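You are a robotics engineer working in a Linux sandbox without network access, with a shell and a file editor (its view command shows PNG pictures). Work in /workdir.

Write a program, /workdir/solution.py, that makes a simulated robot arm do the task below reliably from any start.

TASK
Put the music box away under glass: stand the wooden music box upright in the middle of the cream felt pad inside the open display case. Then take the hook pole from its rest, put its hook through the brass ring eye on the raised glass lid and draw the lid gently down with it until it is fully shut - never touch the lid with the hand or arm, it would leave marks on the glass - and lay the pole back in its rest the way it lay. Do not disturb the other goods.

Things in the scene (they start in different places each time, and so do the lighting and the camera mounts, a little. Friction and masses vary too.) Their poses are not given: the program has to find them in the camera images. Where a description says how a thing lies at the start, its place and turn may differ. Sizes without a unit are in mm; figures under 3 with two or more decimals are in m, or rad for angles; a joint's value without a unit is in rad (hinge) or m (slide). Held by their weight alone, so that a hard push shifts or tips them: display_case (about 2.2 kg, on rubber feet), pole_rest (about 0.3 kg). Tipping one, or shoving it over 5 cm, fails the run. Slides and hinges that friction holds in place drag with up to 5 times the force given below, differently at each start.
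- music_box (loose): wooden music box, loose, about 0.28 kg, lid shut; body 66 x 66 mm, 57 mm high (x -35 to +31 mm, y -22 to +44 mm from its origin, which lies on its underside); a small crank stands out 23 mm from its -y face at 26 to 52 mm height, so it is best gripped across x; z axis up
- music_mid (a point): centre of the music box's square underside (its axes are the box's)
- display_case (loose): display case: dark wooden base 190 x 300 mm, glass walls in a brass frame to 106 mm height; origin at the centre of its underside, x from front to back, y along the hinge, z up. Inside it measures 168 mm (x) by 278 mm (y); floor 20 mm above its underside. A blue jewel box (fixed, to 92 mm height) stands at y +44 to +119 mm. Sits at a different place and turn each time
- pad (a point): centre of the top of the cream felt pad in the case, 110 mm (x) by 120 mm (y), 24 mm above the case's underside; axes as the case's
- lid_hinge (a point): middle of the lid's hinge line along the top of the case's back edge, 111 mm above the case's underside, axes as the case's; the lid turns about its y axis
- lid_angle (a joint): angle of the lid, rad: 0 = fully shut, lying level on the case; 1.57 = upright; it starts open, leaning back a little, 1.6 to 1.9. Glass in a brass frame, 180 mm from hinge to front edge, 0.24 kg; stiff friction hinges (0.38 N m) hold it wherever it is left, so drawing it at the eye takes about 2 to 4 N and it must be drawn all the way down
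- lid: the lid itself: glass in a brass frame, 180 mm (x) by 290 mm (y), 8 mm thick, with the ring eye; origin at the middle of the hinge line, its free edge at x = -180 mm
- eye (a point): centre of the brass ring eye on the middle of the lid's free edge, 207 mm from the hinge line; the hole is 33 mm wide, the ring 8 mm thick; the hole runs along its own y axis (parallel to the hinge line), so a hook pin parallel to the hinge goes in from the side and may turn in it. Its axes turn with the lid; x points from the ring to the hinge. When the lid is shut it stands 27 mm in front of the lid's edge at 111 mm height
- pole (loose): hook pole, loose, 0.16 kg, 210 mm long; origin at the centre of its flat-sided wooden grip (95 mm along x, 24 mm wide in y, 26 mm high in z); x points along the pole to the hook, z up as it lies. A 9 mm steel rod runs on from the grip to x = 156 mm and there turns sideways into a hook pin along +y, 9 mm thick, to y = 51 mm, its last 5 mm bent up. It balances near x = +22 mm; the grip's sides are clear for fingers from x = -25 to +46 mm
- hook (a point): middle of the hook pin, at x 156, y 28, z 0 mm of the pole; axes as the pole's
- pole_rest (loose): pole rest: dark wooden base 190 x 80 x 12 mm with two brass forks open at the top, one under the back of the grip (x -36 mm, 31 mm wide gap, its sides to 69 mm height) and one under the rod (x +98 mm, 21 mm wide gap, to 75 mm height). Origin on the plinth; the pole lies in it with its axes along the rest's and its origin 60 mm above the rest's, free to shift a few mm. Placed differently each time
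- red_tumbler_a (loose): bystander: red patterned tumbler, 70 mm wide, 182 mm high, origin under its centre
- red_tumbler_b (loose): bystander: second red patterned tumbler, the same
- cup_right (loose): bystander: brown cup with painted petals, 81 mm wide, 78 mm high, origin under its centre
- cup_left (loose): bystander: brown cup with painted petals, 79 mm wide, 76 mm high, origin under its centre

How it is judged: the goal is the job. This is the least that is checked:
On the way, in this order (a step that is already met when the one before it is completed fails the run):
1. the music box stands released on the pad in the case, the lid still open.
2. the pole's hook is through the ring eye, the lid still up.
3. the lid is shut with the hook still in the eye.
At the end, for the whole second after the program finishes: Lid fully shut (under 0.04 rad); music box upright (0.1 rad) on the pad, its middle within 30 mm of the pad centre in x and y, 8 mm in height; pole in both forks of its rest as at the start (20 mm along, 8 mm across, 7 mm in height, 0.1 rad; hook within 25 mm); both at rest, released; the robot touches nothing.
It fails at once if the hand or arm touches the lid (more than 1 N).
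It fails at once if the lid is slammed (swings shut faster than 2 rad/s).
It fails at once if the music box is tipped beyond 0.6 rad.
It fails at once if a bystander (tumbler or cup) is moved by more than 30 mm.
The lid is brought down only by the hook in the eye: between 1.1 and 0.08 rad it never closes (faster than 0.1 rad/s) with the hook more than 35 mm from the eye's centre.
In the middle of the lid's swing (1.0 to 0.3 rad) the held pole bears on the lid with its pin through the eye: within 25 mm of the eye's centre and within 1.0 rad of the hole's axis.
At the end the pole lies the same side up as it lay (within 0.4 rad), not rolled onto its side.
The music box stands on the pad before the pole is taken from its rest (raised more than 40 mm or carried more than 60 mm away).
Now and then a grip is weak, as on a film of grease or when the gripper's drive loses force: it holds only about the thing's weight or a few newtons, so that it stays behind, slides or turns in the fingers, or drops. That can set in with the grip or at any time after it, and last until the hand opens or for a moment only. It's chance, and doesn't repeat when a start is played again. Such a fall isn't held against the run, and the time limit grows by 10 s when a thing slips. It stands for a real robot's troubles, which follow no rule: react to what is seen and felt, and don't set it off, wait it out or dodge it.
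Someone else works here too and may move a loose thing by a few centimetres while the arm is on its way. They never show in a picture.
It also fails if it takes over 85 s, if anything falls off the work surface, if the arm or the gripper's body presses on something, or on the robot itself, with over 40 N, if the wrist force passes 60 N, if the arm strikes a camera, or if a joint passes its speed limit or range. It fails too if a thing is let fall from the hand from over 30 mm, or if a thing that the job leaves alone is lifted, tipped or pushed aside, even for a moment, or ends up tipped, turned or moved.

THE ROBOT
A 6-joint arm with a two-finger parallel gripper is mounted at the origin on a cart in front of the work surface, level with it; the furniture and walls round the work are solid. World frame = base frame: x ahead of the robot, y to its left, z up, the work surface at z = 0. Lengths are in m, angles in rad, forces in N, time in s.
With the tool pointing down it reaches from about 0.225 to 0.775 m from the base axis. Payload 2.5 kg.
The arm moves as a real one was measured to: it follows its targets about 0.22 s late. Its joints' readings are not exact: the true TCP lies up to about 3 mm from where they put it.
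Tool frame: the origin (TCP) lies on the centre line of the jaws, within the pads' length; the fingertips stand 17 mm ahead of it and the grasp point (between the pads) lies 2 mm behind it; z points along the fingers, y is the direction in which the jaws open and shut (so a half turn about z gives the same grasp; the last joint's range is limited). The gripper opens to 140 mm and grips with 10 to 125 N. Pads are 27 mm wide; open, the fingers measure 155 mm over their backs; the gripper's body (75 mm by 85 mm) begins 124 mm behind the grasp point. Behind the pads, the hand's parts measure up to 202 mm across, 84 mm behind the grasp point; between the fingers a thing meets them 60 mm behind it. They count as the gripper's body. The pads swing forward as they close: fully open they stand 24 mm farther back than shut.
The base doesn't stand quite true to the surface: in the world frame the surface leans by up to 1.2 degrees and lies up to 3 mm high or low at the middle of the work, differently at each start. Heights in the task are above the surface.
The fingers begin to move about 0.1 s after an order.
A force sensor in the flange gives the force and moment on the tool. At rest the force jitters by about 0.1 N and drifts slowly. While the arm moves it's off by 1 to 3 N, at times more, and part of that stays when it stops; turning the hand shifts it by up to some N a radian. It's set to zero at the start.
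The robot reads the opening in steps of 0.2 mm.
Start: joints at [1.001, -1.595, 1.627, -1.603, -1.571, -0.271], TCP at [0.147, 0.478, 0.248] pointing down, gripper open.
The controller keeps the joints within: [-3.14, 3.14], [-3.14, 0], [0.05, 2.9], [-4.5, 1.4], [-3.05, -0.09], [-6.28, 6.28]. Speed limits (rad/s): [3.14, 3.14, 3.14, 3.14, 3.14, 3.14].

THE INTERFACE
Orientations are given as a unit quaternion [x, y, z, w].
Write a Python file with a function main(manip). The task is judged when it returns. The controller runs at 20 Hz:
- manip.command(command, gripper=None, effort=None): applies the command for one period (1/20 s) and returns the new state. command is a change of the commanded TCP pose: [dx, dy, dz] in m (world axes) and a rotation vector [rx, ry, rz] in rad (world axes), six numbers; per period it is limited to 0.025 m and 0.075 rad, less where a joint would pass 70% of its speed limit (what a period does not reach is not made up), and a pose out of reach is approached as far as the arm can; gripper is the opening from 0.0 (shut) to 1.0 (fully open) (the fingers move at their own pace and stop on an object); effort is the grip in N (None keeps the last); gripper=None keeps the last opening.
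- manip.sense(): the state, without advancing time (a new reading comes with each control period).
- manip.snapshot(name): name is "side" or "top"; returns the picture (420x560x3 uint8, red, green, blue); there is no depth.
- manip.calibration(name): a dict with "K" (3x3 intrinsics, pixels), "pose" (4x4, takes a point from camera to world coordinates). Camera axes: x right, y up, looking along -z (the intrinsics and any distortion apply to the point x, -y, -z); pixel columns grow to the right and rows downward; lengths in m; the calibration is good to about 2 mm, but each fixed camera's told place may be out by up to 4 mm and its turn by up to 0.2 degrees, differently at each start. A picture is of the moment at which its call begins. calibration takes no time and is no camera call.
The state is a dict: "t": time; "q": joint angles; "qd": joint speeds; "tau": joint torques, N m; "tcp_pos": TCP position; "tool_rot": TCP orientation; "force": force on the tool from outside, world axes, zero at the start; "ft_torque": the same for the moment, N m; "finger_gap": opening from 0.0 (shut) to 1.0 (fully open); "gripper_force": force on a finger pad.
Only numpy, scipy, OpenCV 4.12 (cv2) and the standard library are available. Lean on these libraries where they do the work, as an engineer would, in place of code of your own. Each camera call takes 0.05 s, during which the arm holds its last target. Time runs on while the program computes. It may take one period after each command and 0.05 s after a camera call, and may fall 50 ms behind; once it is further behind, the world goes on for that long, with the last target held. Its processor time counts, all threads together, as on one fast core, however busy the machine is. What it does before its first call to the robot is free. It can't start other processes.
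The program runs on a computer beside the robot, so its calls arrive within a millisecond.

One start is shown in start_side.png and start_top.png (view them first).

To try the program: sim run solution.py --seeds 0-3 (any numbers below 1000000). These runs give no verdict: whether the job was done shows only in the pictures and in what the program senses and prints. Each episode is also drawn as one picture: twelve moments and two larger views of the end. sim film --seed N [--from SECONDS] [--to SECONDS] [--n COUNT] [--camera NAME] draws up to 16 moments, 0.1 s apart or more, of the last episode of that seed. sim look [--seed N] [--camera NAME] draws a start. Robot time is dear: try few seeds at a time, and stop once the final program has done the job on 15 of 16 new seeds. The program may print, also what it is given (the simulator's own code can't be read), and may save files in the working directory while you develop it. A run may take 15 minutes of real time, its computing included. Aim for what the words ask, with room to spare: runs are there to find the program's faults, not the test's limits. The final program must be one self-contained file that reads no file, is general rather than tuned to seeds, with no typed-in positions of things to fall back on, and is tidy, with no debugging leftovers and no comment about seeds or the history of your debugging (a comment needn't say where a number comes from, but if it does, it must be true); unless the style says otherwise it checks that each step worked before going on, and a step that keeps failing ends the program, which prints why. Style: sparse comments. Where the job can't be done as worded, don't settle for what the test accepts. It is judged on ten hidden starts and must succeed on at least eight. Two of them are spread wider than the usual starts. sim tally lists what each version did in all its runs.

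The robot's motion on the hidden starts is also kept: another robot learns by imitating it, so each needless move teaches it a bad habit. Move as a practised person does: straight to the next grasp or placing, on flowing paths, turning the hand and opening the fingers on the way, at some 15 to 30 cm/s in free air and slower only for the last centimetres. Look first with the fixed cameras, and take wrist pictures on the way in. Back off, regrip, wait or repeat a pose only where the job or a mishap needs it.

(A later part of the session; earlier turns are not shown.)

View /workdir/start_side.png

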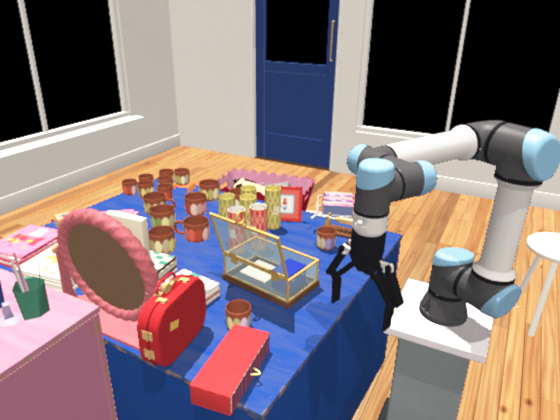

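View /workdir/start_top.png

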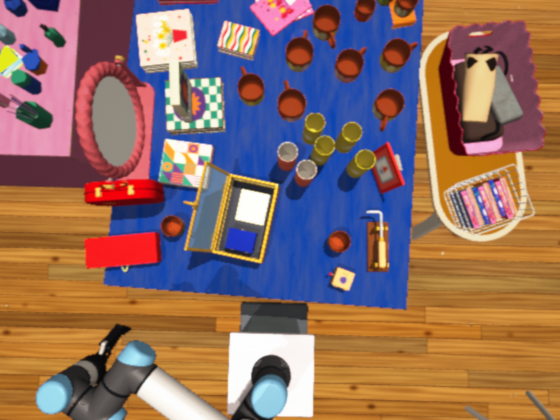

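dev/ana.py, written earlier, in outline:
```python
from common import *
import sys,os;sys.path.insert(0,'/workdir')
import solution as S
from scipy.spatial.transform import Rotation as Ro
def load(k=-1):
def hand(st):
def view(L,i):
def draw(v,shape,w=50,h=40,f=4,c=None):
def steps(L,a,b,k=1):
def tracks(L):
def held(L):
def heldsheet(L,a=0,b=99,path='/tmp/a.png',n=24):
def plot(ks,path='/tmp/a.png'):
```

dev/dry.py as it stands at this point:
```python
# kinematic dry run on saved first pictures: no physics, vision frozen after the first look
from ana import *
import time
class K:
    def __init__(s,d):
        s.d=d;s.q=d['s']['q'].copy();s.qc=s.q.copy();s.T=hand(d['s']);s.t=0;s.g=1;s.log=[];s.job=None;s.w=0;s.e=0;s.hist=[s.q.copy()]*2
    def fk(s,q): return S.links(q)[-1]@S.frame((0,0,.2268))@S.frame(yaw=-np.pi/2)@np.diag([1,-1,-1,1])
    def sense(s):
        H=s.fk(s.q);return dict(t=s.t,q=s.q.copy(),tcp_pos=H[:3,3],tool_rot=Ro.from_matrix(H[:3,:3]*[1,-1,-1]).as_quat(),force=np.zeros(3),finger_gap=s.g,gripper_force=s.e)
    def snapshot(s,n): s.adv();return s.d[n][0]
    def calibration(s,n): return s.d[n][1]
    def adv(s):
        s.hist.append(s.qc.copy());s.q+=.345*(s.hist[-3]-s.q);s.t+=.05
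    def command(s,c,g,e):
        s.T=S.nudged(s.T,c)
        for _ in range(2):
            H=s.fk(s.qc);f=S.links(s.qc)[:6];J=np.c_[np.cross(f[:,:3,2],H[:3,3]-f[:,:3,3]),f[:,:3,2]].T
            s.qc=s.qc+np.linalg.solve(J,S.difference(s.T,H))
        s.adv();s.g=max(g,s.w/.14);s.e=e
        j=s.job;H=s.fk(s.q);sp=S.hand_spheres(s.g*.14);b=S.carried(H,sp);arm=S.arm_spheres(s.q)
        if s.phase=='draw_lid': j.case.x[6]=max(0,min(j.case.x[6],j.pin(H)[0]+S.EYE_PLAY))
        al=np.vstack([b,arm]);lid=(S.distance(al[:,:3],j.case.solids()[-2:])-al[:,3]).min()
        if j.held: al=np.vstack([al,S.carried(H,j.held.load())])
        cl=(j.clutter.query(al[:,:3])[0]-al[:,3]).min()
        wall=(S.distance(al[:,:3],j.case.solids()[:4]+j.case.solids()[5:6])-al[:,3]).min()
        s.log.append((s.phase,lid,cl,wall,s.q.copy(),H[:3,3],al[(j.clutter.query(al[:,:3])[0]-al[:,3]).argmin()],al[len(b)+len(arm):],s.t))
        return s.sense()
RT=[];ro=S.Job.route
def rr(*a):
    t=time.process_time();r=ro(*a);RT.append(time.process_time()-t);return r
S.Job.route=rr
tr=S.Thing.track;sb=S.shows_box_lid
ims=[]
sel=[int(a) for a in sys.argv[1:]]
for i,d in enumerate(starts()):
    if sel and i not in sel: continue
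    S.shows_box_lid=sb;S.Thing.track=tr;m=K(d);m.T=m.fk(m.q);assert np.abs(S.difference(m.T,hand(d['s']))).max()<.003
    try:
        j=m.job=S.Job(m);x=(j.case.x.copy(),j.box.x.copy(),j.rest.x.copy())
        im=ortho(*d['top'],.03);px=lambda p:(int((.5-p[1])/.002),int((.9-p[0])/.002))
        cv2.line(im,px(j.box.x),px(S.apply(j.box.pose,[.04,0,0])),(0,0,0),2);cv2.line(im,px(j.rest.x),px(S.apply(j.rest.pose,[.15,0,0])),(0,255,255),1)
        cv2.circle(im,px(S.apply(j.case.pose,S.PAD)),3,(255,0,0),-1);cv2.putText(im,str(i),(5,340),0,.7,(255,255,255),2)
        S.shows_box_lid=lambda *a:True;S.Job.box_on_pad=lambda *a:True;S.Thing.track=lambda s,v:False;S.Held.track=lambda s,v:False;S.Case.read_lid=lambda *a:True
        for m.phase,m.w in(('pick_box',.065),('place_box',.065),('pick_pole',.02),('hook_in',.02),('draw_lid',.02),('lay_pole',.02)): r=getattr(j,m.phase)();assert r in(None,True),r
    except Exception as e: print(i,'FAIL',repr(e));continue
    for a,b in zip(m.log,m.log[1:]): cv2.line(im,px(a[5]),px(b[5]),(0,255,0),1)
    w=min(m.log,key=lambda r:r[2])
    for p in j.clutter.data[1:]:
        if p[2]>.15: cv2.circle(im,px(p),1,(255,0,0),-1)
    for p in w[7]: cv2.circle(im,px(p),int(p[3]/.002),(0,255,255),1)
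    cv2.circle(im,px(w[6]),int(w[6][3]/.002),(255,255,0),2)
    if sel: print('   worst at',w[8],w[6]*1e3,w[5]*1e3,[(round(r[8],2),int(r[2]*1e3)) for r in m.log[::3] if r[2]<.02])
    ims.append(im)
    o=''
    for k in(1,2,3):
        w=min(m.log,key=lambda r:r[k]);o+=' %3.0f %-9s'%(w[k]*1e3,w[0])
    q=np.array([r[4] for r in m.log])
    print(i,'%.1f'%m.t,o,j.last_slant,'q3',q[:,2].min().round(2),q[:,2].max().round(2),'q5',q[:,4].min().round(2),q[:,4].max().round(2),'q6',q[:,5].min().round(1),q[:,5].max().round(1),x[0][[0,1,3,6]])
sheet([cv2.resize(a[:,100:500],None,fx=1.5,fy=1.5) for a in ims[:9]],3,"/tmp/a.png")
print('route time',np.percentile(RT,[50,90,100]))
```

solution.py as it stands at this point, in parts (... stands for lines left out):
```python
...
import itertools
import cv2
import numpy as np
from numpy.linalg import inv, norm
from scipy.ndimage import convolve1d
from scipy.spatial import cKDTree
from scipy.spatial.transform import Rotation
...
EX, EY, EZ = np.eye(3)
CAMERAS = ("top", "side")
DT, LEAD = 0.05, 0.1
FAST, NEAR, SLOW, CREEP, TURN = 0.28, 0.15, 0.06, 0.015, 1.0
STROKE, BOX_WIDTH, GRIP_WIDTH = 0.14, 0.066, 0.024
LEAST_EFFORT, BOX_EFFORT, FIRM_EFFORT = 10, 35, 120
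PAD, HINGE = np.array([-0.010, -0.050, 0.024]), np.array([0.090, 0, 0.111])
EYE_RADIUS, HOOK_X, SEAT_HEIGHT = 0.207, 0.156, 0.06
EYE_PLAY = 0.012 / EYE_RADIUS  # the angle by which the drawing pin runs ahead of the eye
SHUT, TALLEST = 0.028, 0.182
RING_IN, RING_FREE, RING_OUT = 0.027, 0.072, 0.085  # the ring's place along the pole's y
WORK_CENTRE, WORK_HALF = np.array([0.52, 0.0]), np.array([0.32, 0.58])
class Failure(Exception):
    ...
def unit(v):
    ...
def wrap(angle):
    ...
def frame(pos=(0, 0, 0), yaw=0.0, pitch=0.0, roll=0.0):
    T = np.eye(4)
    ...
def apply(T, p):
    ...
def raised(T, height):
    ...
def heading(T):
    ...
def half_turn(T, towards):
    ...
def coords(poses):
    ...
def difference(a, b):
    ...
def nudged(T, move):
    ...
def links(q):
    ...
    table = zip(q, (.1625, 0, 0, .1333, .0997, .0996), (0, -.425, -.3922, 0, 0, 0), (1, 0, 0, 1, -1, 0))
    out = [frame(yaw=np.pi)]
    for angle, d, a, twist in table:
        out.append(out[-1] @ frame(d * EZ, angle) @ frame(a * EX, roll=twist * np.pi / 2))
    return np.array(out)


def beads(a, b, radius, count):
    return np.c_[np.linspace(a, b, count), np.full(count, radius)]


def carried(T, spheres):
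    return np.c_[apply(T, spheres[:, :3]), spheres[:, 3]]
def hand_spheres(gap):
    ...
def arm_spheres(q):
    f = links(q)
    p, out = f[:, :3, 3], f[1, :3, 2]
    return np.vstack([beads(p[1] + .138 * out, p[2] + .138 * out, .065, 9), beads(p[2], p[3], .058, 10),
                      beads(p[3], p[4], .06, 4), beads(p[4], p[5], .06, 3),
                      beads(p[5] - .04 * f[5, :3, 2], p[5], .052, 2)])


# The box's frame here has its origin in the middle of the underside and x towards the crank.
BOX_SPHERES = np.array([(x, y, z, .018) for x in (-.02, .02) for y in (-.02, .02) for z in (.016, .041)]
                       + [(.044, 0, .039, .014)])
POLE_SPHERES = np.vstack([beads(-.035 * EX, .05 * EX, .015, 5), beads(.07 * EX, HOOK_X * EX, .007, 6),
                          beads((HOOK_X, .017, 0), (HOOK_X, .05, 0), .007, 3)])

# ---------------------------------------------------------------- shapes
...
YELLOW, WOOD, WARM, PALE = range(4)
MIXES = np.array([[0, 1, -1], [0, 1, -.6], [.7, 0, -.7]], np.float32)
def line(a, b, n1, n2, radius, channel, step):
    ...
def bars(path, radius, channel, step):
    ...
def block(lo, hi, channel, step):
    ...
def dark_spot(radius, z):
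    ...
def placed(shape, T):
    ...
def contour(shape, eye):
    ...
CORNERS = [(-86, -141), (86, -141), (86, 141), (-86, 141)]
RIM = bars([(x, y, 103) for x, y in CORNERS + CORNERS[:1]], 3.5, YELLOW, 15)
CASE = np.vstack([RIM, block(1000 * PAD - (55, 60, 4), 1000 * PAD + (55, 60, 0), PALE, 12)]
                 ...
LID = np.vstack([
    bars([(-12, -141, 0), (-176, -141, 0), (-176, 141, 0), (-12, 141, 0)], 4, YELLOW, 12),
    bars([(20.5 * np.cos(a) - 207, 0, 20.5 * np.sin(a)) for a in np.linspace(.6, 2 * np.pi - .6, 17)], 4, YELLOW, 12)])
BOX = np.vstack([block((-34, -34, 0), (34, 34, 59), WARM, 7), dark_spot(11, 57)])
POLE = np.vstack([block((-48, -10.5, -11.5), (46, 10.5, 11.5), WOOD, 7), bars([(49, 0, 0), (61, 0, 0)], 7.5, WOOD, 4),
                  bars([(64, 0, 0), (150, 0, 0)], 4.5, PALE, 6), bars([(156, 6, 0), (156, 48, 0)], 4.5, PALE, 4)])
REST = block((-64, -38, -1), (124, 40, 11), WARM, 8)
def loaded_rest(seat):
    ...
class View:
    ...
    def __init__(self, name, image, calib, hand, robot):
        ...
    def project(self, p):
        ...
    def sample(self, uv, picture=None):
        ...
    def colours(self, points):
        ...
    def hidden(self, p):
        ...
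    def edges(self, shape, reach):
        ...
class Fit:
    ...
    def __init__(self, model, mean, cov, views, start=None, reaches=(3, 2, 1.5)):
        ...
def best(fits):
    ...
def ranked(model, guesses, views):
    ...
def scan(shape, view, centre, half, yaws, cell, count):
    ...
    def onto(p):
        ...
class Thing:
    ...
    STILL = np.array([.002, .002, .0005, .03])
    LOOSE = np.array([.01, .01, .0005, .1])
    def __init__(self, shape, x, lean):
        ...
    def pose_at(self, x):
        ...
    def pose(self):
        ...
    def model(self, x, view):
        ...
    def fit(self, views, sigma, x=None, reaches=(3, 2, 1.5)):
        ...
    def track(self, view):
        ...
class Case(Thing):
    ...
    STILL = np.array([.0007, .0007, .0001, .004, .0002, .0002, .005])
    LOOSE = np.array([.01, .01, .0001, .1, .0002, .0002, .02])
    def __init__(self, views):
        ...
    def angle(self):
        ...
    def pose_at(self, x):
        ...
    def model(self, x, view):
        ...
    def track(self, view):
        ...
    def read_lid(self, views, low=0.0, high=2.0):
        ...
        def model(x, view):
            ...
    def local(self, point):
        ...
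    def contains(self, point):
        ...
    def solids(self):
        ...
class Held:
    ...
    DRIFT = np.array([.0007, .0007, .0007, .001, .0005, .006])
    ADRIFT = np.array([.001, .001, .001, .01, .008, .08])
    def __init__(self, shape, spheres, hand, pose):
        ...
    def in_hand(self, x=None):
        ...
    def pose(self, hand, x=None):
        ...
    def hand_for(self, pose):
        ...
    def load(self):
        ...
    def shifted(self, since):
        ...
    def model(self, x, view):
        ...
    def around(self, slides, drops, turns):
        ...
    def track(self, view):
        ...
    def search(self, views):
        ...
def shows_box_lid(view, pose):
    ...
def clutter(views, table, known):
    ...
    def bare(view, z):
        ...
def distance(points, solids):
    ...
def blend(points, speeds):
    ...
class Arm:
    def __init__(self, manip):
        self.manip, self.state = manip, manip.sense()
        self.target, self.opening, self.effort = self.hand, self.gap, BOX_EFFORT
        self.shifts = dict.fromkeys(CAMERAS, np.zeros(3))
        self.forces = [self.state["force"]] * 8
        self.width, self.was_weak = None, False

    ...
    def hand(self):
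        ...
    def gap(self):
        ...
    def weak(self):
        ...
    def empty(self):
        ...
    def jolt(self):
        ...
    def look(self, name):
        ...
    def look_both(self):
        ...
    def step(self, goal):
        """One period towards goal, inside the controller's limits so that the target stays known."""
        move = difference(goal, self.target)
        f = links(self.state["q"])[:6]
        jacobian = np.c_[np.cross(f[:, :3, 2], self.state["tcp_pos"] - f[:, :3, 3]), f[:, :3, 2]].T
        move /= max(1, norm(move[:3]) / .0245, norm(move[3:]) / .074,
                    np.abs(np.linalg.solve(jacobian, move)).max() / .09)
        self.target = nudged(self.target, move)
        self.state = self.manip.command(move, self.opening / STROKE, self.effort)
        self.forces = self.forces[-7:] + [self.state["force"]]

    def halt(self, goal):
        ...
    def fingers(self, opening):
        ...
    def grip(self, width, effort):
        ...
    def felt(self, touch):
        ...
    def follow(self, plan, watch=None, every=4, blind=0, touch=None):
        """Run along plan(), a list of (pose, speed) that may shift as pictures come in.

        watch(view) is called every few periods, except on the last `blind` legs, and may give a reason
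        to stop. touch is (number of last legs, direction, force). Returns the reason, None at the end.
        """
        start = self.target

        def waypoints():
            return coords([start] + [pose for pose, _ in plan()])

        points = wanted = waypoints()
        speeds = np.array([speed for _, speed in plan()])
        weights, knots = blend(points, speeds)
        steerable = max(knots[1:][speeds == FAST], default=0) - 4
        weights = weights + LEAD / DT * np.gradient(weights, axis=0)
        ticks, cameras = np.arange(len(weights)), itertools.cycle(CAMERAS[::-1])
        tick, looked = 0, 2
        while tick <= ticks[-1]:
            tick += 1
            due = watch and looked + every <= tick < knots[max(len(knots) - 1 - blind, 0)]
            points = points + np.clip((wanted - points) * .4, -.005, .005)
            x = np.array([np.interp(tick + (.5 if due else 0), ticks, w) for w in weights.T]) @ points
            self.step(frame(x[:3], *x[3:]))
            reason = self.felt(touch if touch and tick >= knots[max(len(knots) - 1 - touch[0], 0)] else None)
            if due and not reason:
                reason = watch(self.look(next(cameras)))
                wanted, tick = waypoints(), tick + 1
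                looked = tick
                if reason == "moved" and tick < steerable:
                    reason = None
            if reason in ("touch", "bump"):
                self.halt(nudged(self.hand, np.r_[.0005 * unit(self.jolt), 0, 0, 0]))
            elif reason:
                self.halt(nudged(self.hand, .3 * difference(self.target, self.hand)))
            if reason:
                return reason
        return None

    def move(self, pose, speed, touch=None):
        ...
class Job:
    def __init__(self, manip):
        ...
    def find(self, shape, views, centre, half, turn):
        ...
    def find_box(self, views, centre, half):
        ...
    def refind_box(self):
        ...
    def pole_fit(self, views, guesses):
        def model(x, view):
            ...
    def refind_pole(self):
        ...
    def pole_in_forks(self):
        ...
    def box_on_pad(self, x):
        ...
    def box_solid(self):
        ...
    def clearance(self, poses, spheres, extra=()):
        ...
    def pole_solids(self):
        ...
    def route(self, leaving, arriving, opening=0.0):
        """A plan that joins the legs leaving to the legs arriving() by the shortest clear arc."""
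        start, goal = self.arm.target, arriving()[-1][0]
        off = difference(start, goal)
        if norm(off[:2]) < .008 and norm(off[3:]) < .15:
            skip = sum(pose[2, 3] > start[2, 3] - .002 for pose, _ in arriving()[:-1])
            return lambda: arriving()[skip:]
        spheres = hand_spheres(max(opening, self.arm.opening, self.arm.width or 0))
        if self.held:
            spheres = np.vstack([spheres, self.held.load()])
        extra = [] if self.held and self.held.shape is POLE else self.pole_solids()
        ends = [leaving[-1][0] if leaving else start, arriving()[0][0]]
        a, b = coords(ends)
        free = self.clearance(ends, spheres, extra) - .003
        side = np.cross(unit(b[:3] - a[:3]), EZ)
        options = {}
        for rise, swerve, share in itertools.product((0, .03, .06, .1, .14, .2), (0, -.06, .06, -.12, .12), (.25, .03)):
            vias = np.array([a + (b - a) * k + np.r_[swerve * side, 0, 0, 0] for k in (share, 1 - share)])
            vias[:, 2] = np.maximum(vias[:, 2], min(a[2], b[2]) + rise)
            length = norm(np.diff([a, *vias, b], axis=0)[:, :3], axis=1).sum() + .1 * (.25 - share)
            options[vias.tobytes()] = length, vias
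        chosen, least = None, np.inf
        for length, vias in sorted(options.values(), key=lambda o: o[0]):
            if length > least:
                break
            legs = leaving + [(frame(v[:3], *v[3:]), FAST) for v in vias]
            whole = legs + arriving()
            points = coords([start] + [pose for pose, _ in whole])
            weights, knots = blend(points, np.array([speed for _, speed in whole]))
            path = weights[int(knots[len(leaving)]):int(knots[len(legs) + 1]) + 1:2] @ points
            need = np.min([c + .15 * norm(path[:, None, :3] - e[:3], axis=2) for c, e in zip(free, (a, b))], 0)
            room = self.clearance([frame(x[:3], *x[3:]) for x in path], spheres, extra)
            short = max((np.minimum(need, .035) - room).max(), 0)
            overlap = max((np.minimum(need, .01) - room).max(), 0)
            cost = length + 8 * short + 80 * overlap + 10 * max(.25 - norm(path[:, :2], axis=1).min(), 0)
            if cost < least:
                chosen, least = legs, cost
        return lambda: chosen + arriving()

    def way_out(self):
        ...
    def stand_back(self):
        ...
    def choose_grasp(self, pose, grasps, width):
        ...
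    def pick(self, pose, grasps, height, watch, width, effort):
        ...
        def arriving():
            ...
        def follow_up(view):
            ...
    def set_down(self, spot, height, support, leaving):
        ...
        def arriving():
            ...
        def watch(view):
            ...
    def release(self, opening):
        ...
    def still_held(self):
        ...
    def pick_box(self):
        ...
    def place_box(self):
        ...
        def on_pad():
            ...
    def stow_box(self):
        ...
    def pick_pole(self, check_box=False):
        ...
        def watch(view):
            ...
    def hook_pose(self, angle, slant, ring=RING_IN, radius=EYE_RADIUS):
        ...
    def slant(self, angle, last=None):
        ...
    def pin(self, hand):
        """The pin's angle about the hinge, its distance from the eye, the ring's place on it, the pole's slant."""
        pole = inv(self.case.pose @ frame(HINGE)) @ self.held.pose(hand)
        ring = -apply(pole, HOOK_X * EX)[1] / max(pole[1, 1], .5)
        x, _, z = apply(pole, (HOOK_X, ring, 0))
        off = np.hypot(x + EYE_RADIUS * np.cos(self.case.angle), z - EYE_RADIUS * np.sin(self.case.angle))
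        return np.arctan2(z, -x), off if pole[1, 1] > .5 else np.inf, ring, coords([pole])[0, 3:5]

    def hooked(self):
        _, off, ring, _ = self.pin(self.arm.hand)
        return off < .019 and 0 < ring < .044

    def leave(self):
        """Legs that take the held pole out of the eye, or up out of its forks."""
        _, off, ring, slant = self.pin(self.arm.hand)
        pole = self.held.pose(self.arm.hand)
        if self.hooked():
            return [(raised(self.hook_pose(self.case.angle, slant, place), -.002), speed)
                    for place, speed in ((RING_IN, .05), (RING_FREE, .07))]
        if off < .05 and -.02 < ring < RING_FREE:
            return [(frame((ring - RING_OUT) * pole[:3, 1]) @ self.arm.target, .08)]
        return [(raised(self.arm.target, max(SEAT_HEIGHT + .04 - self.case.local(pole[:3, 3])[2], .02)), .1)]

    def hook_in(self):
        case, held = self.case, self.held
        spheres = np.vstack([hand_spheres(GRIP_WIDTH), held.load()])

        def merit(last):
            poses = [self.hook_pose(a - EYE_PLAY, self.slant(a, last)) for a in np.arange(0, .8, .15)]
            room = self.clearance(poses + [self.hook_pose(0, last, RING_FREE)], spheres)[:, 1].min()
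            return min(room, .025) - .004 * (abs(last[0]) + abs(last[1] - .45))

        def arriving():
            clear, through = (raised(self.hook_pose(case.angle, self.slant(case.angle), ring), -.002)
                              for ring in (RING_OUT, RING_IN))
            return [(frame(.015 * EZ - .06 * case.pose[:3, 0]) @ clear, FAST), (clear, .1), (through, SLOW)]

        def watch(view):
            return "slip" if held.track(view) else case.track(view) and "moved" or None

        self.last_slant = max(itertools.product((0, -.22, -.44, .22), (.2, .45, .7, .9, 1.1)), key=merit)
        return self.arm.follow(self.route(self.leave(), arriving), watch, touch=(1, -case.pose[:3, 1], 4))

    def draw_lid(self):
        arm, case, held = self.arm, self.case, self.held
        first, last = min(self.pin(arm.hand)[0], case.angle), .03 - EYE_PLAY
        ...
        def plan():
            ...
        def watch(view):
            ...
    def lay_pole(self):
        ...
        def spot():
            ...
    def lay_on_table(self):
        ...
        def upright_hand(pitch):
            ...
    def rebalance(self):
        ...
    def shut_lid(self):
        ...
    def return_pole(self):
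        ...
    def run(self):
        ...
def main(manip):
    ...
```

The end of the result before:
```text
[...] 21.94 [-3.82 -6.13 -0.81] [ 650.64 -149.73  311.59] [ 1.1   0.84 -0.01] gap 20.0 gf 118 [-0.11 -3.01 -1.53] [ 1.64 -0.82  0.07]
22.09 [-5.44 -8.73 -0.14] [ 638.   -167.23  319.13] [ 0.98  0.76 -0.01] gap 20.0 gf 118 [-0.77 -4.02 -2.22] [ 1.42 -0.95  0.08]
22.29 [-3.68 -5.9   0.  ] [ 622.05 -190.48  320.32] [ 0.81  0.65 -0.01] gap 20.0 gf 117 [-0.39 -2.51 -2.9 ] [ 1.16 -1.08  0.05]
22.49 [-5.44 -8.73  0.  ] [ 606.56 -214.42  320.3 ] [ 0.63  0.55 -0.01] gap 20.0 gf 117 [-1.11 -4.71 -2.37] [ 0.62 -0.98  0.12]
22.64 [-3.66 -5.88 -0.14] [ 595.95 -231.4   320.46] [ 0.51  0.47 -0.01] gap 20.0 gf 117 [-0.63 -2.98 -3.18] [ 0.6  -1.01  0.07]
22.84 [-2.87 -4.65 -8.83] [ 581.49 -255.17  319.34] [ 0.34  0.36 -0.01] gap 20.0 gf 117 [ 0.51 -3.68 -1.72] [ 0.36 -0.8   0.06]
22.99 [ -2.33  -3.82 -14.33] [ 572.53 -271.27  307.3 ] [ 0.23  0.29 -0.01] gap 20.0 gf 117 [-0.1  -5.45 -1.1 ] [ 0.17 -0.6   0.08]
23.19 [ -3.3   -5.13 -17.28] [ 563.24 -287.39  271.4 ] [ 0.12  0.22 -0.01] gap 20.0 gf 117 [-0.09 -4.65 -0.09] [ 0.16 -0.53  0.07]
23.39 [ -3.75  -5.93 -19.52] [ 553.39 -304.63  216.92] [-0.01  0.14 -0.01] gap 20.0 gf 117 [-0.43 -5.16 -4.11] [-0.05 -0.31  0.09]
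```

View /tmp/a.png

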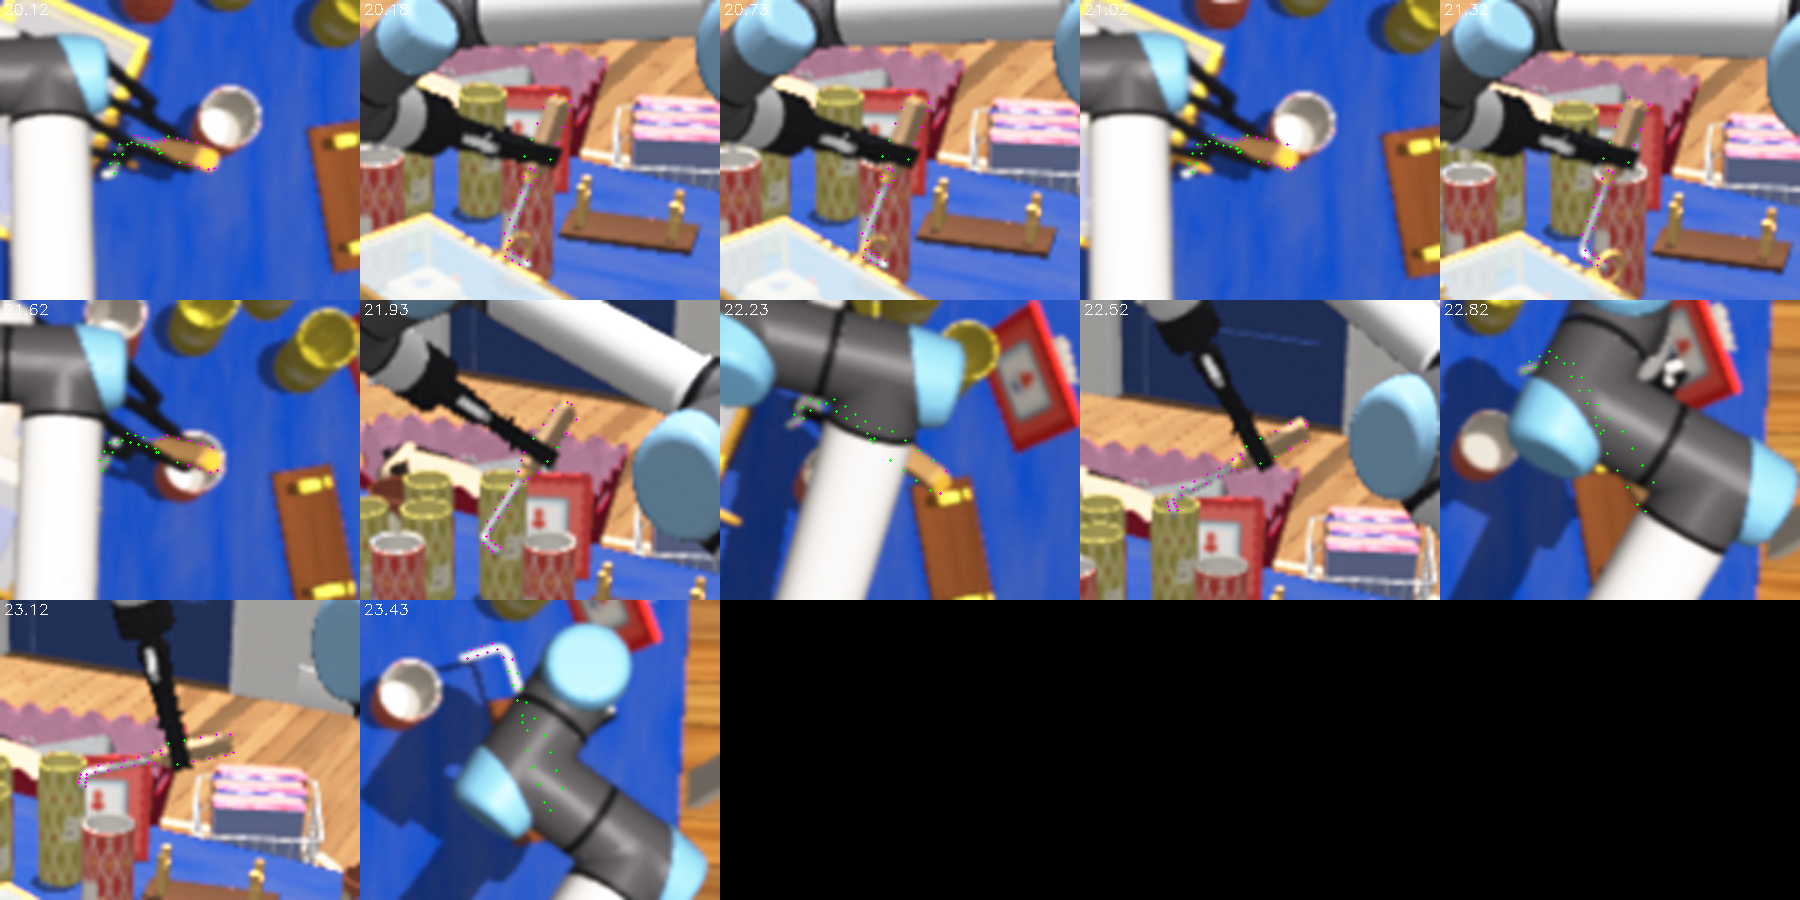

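```bash
cd /workdir; python3 - <<'E'
s=open('solution.py').read()
def rep(a,b,n=1):
    global s
    assert s.count(a)>=1,a
    s=s.replace(a,b)
rep('''def beads(''','''def joint_move(q, tcp, move):
    f = links(q)[:6]
    return np.linalg.solve(np.c_[np.cross(f[:, :3, 2], tcp - f[:, :3, 3]), f[:, :3, 2]].T, move)


def overreach(poses):
    """By how much the worst of these hand poses stretches the arm beyond a well bent elbow."""
    poses = np.array(poses)
    wrist = poses[:, :3, 3] + .3264 * poses[:, :3, 2]
    base = np.arctan2(wrist[:, 1], wrist[:, 0]) - np.arcsin((.1333 / norm(wrist[:, :2], axis=1)).clip(max=1))
    left = np.c_[-np.sin(base), np.cos(base), 0 * base]
    span = wrist - .0997 * unit(np.cross(left, poses[:, :3, 2])) - .1333 * left - .1625 * EZ
    return max(norm(span, axis=1).max() - .775, 0)


def beads(''')
rep('''        self.target, self.opening, self.effort = self.hand, self.gap, BOX_EFFORT
''','''        self.target, self.joints = self.hand, np.array(self.state["q"])
        self.opening, self.effort = self.gap, BOX_EFFORT
''')
a=s.index('        move = difference(goal, self.target)\n');b=s.index("        self.state = self.manip.command(")
s=s[:a]+'''        move = difference(goal, self.target)
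        turn = joint_move(self.joints, self.target[:3, 3], move)
        excess = max(1, norm(move[:3]) / .0245, norm(move[3:]) / .074, np.abs(turn).max() / .085)
        move = move / excess
        self.target = nudged(self.target, move)
        self.joints = self.joints + turn / excess
        reached = links(self.joints)[-1] @ FLANGE_TO_HAND
        self.joints += joint_move(self.joints, reached[:3, 3], difference(self.target, reached))
'''+s[b:]
rep('''        self.forces = self.forces[-7:] + [self.state["force"]]
''','''        self.forces = self.forces[-7:] + [self.state["force"]]
        return excess
''')
rep('''"""One period towards goal, inside the controller's limits so that the target stays known."""''','''"""One period towards goal, within the controller's limits; returns how many periods' worth it was."""''')
rep('''            self.step(frame(x[:3], *x[3:]))
''','''            if self.step(frame(x[:3], *x[3:])) > 1.5:
                tick, due, stalls = tick - 1, False, stalls + 1
                if stalls > 60:
                    raise Failure("the arm cannot follow its path")
''')
rep("tick, looked = 0, 2","tick, looked, stalls = 0, 2, 0")
rep('''# The box's frame here''','''FLANGE_TO_HAND = frame(.2268 * EZ, -np.pi / 2, roll=np.pi)
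# The box's frame here''')
rep('''            room = self.clearance([frame(x[:3], *x[3:]) for x in path], spheres, extra)
''','''            poses = [frame(x[:3], *x[3:]) for x in path]
            room = self.clearance(poses, spheres, extra)
''')
rep("            cost = length + 8 * short + 80 * overlap + 10 * max(.25 - norm(path[:, :2], axis=1).min(), 0)\n",
"""            cramped = max(.25 - norm(path[:, :2], axis=1).min(), 0)
            cost = length + 8 * short + 80 * overlap + 10 * (cramped + overreach(poses))
""")
rep('''    def hooked(self):''','''    def goods_room(self, poses):
        return self.clearance(poses, np.vstack([hand_spheres(GRIP_WIDTH), self.held.load()]))[:, 1].clip(max=.025)

    def free_pose(self, angle, slant):
        """The pin just out of the eye, swung farther round if that keeps the hand off the other goods."""
        poses = [self.hook_pose(angle, (slant[0] - swing, slant[1]), RING_FREE) for swing in (0, .3)]
        return poses[np.argmax(self.goods_room(poses) - (0, .003))]

    def hooked(self):''')
rep('''            return [(raised(self.hook_pose(self.case.angle, slant, place), -.002), speed)
                    for place, speed in ((RING_IN, .05), (RING_FREE, .07))]
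''','''            return [(raised(self.hook_pose(self.case.angle, slant), -.002), .05),
                    (raised(self.free_pose(self.case.angle, slant), -.002), .07)]
''')
rep('''        spheres = np.vstack([hand_spheres(GRIP_WIDTH), held.load()])

        def merit''','''
        def merit''')
rep('''            room = self.clearance(poses + [self.hook_pose(0, last, RING_FREE)], spheres)[:, 1].min()
            return min(room, .025) - .004 * (abs(last[0]) + abs(last[1] - .45))
''','''            poses.append(self.free_pose(0, last))
            return self.goods_room(poses).min() - overreach(poses) - .008 * (abs(last[0]) + 2 * abs(last[1] - .45))
''')
rep("itertools.product((0, -.22, -.44, .22), (.2, .45, .7, .9, 1.1))","itertools.product((0, -.22, -.44, .22), (.45, .2, .7, .95))")
open('solution.py','w').write(s)
E
cd dev; sed -i 's/s.log.append((s.phase/s.mx=max(getattr(s,"mx",0),np.abs(s.qc-s.hist[-2]).max());s.er=max(getattr(s,"er",0),np.abs(s.qc-j.arm.joints).max());s.log.append((s.phase/; s/,x\[0\]\[\[0,1,3,6\]\])/,round(m.mx,3),round(m.er,4))/' dry.py
OMP_NUM_THREADS=1 python3 dry.py > /tmp/dry.txt; awk '$5<22 || $3<35 || $7<10 || !/\(0, 0.45\)/' /tmp/dry.txt; awk '{print $(NF-1),$NF}' /tmp/dry.txt | sort | tail -4;  OMP_NUM_THREADS=1 python3 dry.py 12 44 61
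```

View /tmp/a.png

```text
9 24.8   43 pick_box   14 lay_pole   15 pick_pole (0, 0.45) q3 1.32 2.13 q5 -2.02 -1.24 q6 -4.8 -0.3 0.086 0.0
12 24.7   58 pick_pole  14 lay_pole    6 lay_pole  (-0.44, 0.45) q3 0.99 2.11 q5 -1.96 -1.25 q6 -1.5 -0.2 0.069 0.0
34 24.2   39 pick_pole  17 hook_in    15 pick_pole (0, 0.45) q3 1.28 2.07 q5 -2.01 -1.25 q6 -1.5 -0.3 0.062 0.0
39 24.7   28 pick_pole  43 hook_in    15 pick_pole (0, 0.45) q3 1.29 2.14 q5 -2.02 -1.26 q6 -3.5 -0.3 0.086 0.0
44 24.2   68 pick_pole  11 lay_pole   14 place_box (0, 0.45) q3 1.09 1.96 q5 -2.03 -1.25 q6 -1.6 -0.3 0.078 0.0
45 24.9   69 pick_pole  20 hook_in    15 pick_pole (0, 0.45) q3 1.04 2.09 q5 -2.01 -1.24 q6 -2.0 -0.3 0.063 0.0
61 24.4   65 pick_pole  -7 lay_pole    6 lay_pole  (-0.44, 0.45) q3 1.0 2.19 q5 -1.98 -1.25 q6 -2.3 -0.3 0.083 0.0
route time [0.01 0.04 0.16]
0.086 0.0
0.087 0.0
0.087 0.0
0.088 0.0
   worst at 21.250000000000167 [ 589.9  -155.08  196.03   18.  ] [ 555.99 -152.6   146.39] [(21.15, 17), (21.3, 14), (21.5, 17)]
12 24.7   58 pick_pole  14 lay_pole    6 lay_pole  (-0.44, 0.45) q3 0.99 2.11 q5 -1.96 -1.25 q6 -1.5 -0.2 0.069 0.0
   worst at 20.550000000000157 [667.98 -92.77 193.4   18.  ] [ 637.32 -109.98  144.58] [(20.4, 16), (20.55, 11), (20.95, 15)]
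44 24.2   68 pick_pole  11 lay_pole   14 place_box (0, 0.45) q3 1.09 1.96 q5 -2.03 -1.25 q6 -1.6 -0.3 0.078 0.0
   worst at 21.050000000000164 [ 627.47 -152.21  193.92   18.  ] [ 593.16 -154.87  144.56] [(20.45, 19), (20.65, 10), (20.8, 2), (21.0, -6), (21.15, -6), (21.35, -5), (21.55, 2), (21.7, 14), (22.05, 15)]
61 24.4   65 pick_pole  -7 lay_pole    6 lay_pole  (-0.44, 0.45) q3 1.0 2.19 q5 -1.98 -1.25 q6 -2.3 -0.3 0.083 0.0
route time [0.04 0.1  0.15]
```

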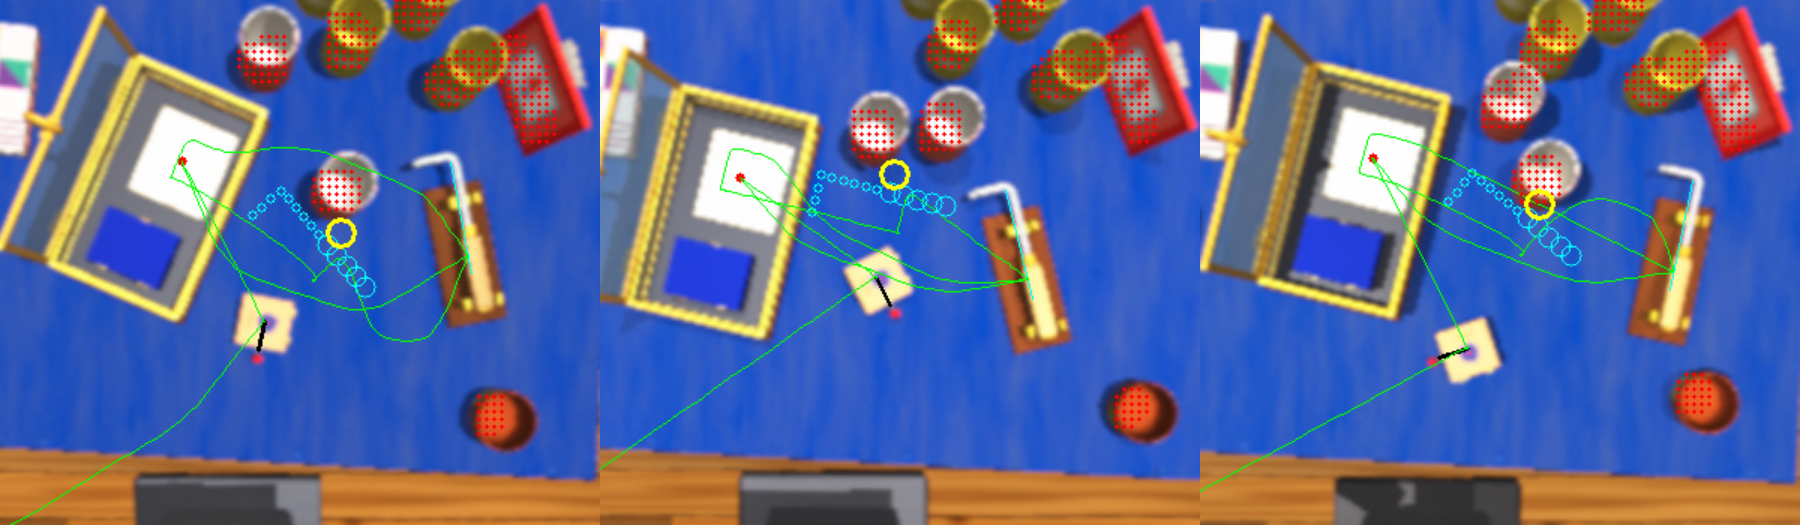

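```bash
cd /workdir/dev; sed -i 's/force=np.zeros(3),/force=np.array([0,0,10.*(getattr(s,"phase","")=="draw_lid" and s.job.pin(H)[0]<-S.EYE_PLAY)]),/' dry.py
OMP_NUM_THREADS=1 python3 dry.py > /tmp/dry.txt; awk '$5<22 || $3<35 || $7<10 || !/\(0, 0.45\)/' /tmp/dry.txt; cd ..; python3 dev/mk.py; for s in 12 137; do sim run dev/logged.py --seeds $s; done; cd dev; python3 -c "
from ana import *
ims=[]
for k in(-2,-1):
    L=load(k);m=dict(L['marks']);steps(L,m['draw_lid']+2.5,m['lay_pole']+2.2,4);print()
    v0=view(L,0);v1=view(L,len(L['snaps'])-2)
    for v in(v0,v1): ims.append(cv2.resize(v.image[130:260,230:360],None,fx=4,fy=4))
    ims.append(cv2.resize(cv2.absdiff(v0.image,v1.image)[130:260,230:360],None,fx=4,fy=4))
sheet(ims,3,'/tmp/a.png')"
```

View /tmp/a.png

```text
9 24.3   43 pick_box   14 lay_pole   15 pick_pole (0, 0.45) q3 1.35 2.13 q5 -2.01 -1.24 q6 -4.8 -0.3 0.086 0.0
12 23.4   58 pick_pole   9 lay_pole    7 draw_lid  (-0.44, 0.45) q3 0.99 2.11 q5 -1.94 -1.25 q6 -1.5 -0.2 0.069 0.0
34 23.9   39 pick_pole  17 lay_pole   15 pick_pole (0, 0.45) q3 1.03 2.07 q5 -2.01 -1.25 q6 -1.5 -0.3 0.07 0.0
39 24.1   28 pick_pole  43 hook_in    15 pick_pole (0, 0.45) q3 1.29 2.14 q5 -2.01 -1.26 q6 -3.5 -0.3 0.086 0.0
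45 24.4   69 pick_pole  20 hook_in    15 pick_pole (0, 0.45) q3 1.04 2.09 q5 -2.01 -1.24 q6 -2.0 -0.3 0.063 0.0
61 24.1   65 pick_pole  16 lay_pole    7 draw_lid  (-0.44, 0.45) q3 1.0 2.19 q5 -1.97 -1.25 q6 -2.3 -0.3 0.082 0.0
62 23.8   74 pick_box   21 lay_pole   15 pick_pole (0, 0.45) q3 1.32 2.17 q5 -2.02 -1.25 q6 -4.9 -0.3 0.085 0.0
route time [0.01 0.04 0.18]
seed 12: ran (27.02 s, 1.37 s of it while the program computed)
  peaks (forces smoothed over 0.04 s; joint_speed as a share of its limit): {'wrist_N': 12.98, 'joint_speed': 0.35}
  printed:
    25.72 done: box on the pad, lid shut, pole in its rest
    lid 0.01 seat [ 0.0011 -0.      0.0587  0.0069 -0.0179  0.0373] box [ 0.0002 -0.0006 -0.    ] endpitch (-0.44, 0.45)
    /workdir/data/run_21864527.pkl pick_box@1.0 place_box@4.8 pick_pole@8.6 hook_in@12.4 draw_lid@16.8 lay_pole@20.5 refind_pole@25.6
seed 12 drawn, picture: /workdir/pics/film_95_12.png
1 run
seed 137: ran (26.84 s, 1.19 s of it while the program computed)
  peaks (forces smoothed over 0.04 s; joint_speed as a share of its limit): {'wrist_N': 13.63, 'joint_speed': 0.37}; upsets: ['music_box was moved 26 mm at 2.6 s']
  printed:
    25.54 done: box on the pad, lid shut, pole in its rest
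    lid 0.01 seat [-0.0006  0.0008  0.0585 -0.0084 -0.0113  0.0265] box [ 0.0002 -0.0005 -0.    ] endpitch (-0.44, 0.45)
    /workdir/data/run_21869795.pkl pick_box@0.9 place_box@4.6 pick_pole@8.1 hook_in@11.8 draw_lid@16.4 lay_pole@20.2 refind_pole@25.4
seed 137 drawn, picture: /workdir/pics/film_96_137.png
1 run
19.38 [-0.9   0.31 -5.38] [ 529.95 -122.7   207.43] [ 0.82  0.29 -0.01] gap 20.0 gf 118 [-0.24  0.72  4.07] [ 0.95 -0.61  0.03]
19.62 [-0.07  0.9  -3.46] [ 523.45 -124.37  180.4 ] [ 0.76  0.39 -0.01] gap 20.0 gf 118 [-0.33  1.16  3.04] [ 0.96 -0.73  0.03]
19.88 [ 0.06  0.05 -0.45] [ 521.99 -121.99  164.99] [ 0.73  0.45 -0.02] gap 20.0 gf 118 [-0.95  1.25  2.57] [ 0.89 -0.67  0.05]
20.07 [ 0.02  0.1  -0.74] [ 521.93 -121.16  160.12] [ 0.72  0.46 -0.02] gap 20.0 gf 118 [-1.2   1.58  3.49] [ 0.85 -0.64  0.06]
20.27 [ 0.02  0.1  -0.74] [ 521.92 -121.02  157.34] [ 0.72  0.46 -0.02] gap 20.0 gf 118 [-3.28 -1.33 10.11] [-0.11  0.72  0.11]
20.77 [-0.03 -0.05  0.31] [ 521.89 -121.15  157.94] [ 0.72  0.46 -0.02] gap 20.0 gf 118 [-1.41  1.87  3.97] [ 0.81 -0.37  0.03]
20.97 [-0.31 -0.5   2.25] [ 521.72 -121.29  158.84] [ 0.72  0.46 -0.02] gap 20.0 gf 118 [-0.6   1.47  0.39] [ 0.75 -0.75  0.05]
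21.22 [-1.27 -2.55  0.04] [ 520.18 -123.76  165.49] [ 0.69  0.46 -0.02] gap 20.0 gf 117 [-0.92  1.83 -0.82] [ 0.78 -0.82  0.02]
21.47 [ 8.56  0.39 14.61] [ 517.98 -132.56  172.36] [ 0.52  0.46 -0.02] gap 20.0 gf 117 [ 0.33  0.73 -0.98] [ 0.45 -0.98  0.09]
21.67 [10.6  -0.98 16.41] [ 532.04 -135.26  198.28] [ 0.43  0.45 -0.01] gap 20.0 gf 117 [-1.   -0.07 -1.43] [ 0.44 -0.99  0.06]
21.92 [  2.88 -14.27  -0.5 ] [ 564.51 -140.22  247.82] [ 0.41  0.43 -0.02] gap 20.0 gf 117 [ 1.01  4.05 -0.23] [ 0.57 -0.99 -0.01]
22.17 [  3.06 -13.66   0.  ] [ 584.61 -188.26  262.51] [ 0.34  0.31 -0.01] gap 20.0 gf 117 [-0.44  3.02 -0.93] [ 0.27 -0.75  0.05]
22.42 [-0.44 -8.6  -5.45] [ 599.86 -255.44  262.61] [ 0.26  0.15 -0.01] gap 20.0 gf 117 [ 0.04  2.08 -0.91] [ 0.04 -0.37  0.02]
22.67 [ -8.61  -0.65 -21.08] [ 600.74 -304.77  240.74] [ 0.21  0.04 -0.01] gap 20.0 gf 117 [-0.33  2.03 -2.01] [-0.26 -0.05  0.01]

18.99 [-1.19 -0.07 -5.85] [ 569.74 -131.69  212.5 ] [ 0.99  0.28 -0.  ] gap 20.0 gf 118 [-0.12 -2.17  3.06] [ 0.9  -0.36  0.04]
19.24 [-0.37  1.04 -4.22] [ 562.44 -135.71  184.35] [ 0.93  0.38 -0.  ] gap 20.0 gf 118 [ 0.05 -2.29  2.68] [ 0.92 -0.45  0.04]
19.49 [ 0.03  0.07 -0.56] [ 559.86 -133.67  166.49] [ 0.89  0.45 -0.01] gap 20.0 gf 118 [-0.99 -2.55  1.79] [ 0.95 -0.52  0.04]
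19.69 [-0.    0.1  -0.73] [ 559.4  -132.67  160.4 ] [ 0.89  0.46 -0.01] gap 20.0 gf 118 [-0.54 -2.51  1.35] [ 0.9  -0.5   0.04]
19.89 [-0.    0.11 -0.74] [ 559.31 -132.44  157.42] [ 0.88  0.47 -0.01] gap 20.0 gf 118 [-2.7  -5.36  6.06] [0.08 0.38 0.13]
20.09 [0. 0. 0.] [ 559.27 -132.79  156.4 ] [ 0.88  0.47 -0.01] gap 20.0 gf 119 [-3.8  -5.68  9.88] [-0.07  0.89  0.15]
20.59 [-0.11 -0.27  1.92] [ 559.2  -132.82  157.97] [ 0.88  0.47 -0.01] gap 20.0 gf 118 [-0.97 -3.16  1.27] [ 0.9  -0.45  0.05]
20.84 [-1.12 -3.08  1.1 ] [ 558.47 -134.22  163.81] [ 0.87  0.47 -0.01] gap 20.0 gf 117 [-0.2  -3.06 -3.16] [ 0.88 -0.73  0.06]
21.04 [-0.93 -2.96  8.67] [ 556.5  -139.85  168.48] [ 0.77  0.47 -0.01] gap 20.0 gf 117 [-0.09 -2.78 -2.74] [ 0.87 -0.8   0.05]
21.29 [-0.06 -1.31 14.4 ] [ 553.53 -150.02  189.07] [ 0.61  0.46 -0.01] gap 20.0 gf 117 [ 0.13 -3.02 -4.75] [ 0.69 -1.02  0.09]
21.54 [ -1.07 -10.46  -0.68] [ 552.89 -160.75  242.83] [ 0.54  0.44 -0.01] gap 20.0 gf 118 [-0.36 -2.53 -1.97] [ 0.75 -0.9   0.  ]
21.79 [ -1.19 -11.64  -0.05] [ 548.22 -198.53  260.05] [ 0.37  0.35 -0.01] gap 20.0 gf 117 [ 0.4  -2.68 -1.71] [ 0.45 -0.8   0.03]
22.04 [ -1.52 -14.81   0.  ] [ 543.04 -248.6   260.71] [ 0.15  0.22 -0.01] gap 20.0 gf 117 [-0.54 -6.62 -2.12] [-0.08 -0.49  0.11]
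22.24 [ -0.88  -8.01 -10.26] [ 539.18 -287.73  260.38] [-0.02  0.13 -0.01] gap 20.0 gf 117 [ 0.56 -5.47 -1.23] [ 0.01 -0.3   0.07]
```

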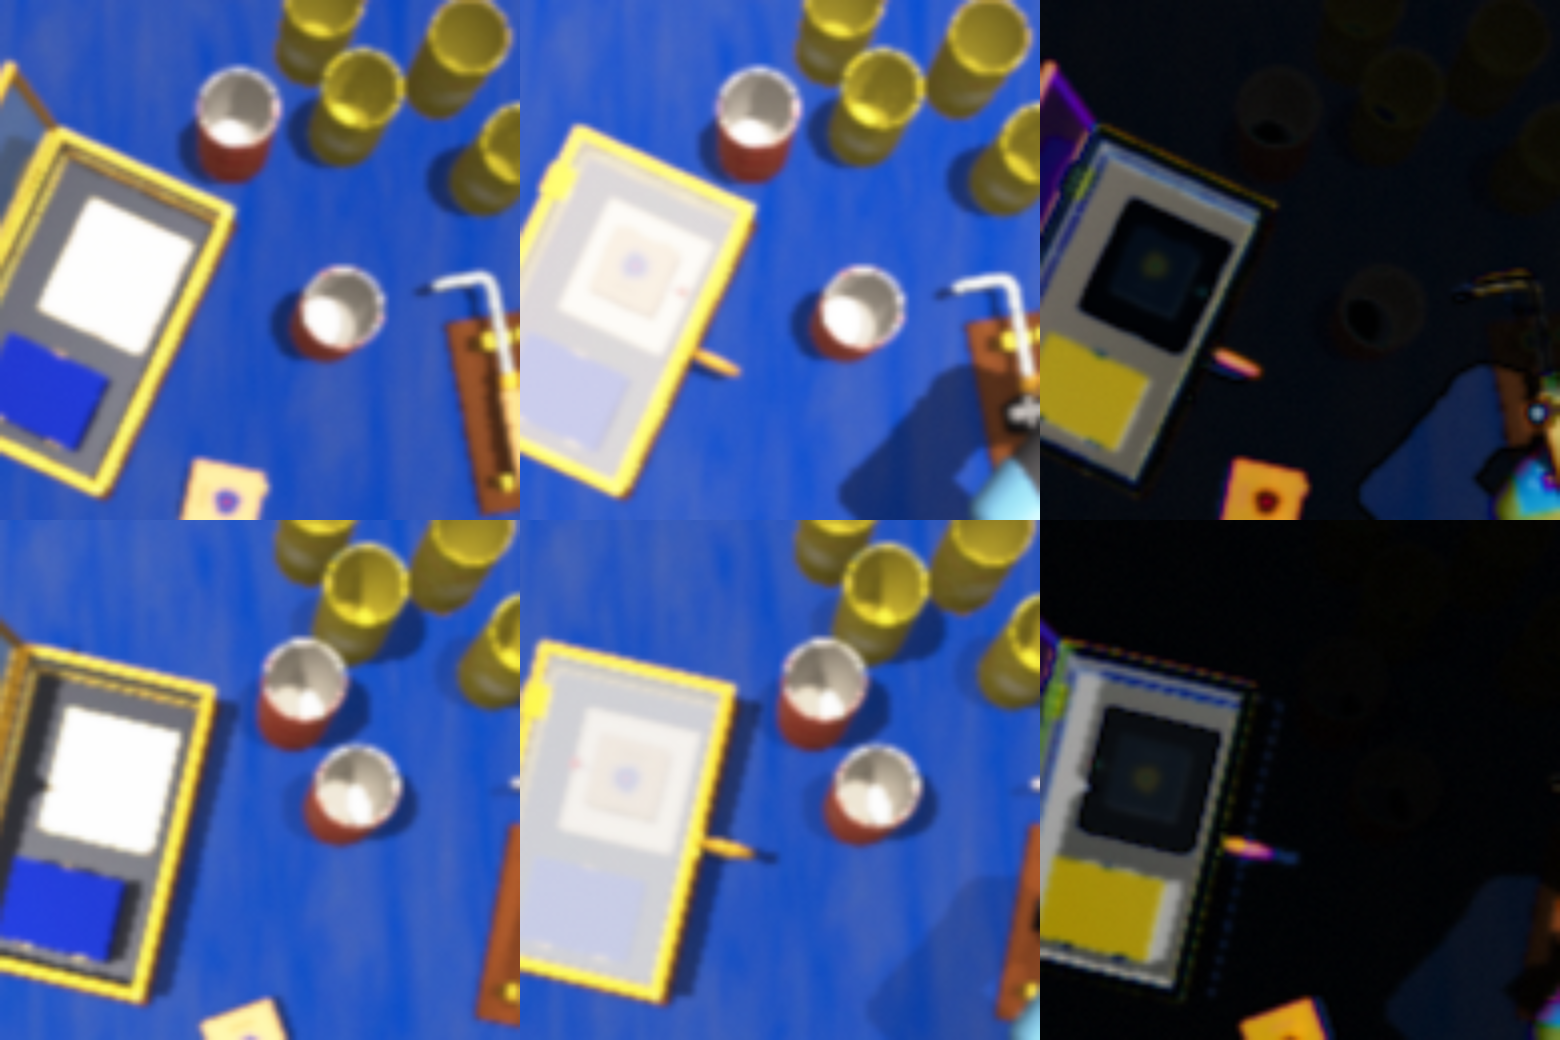

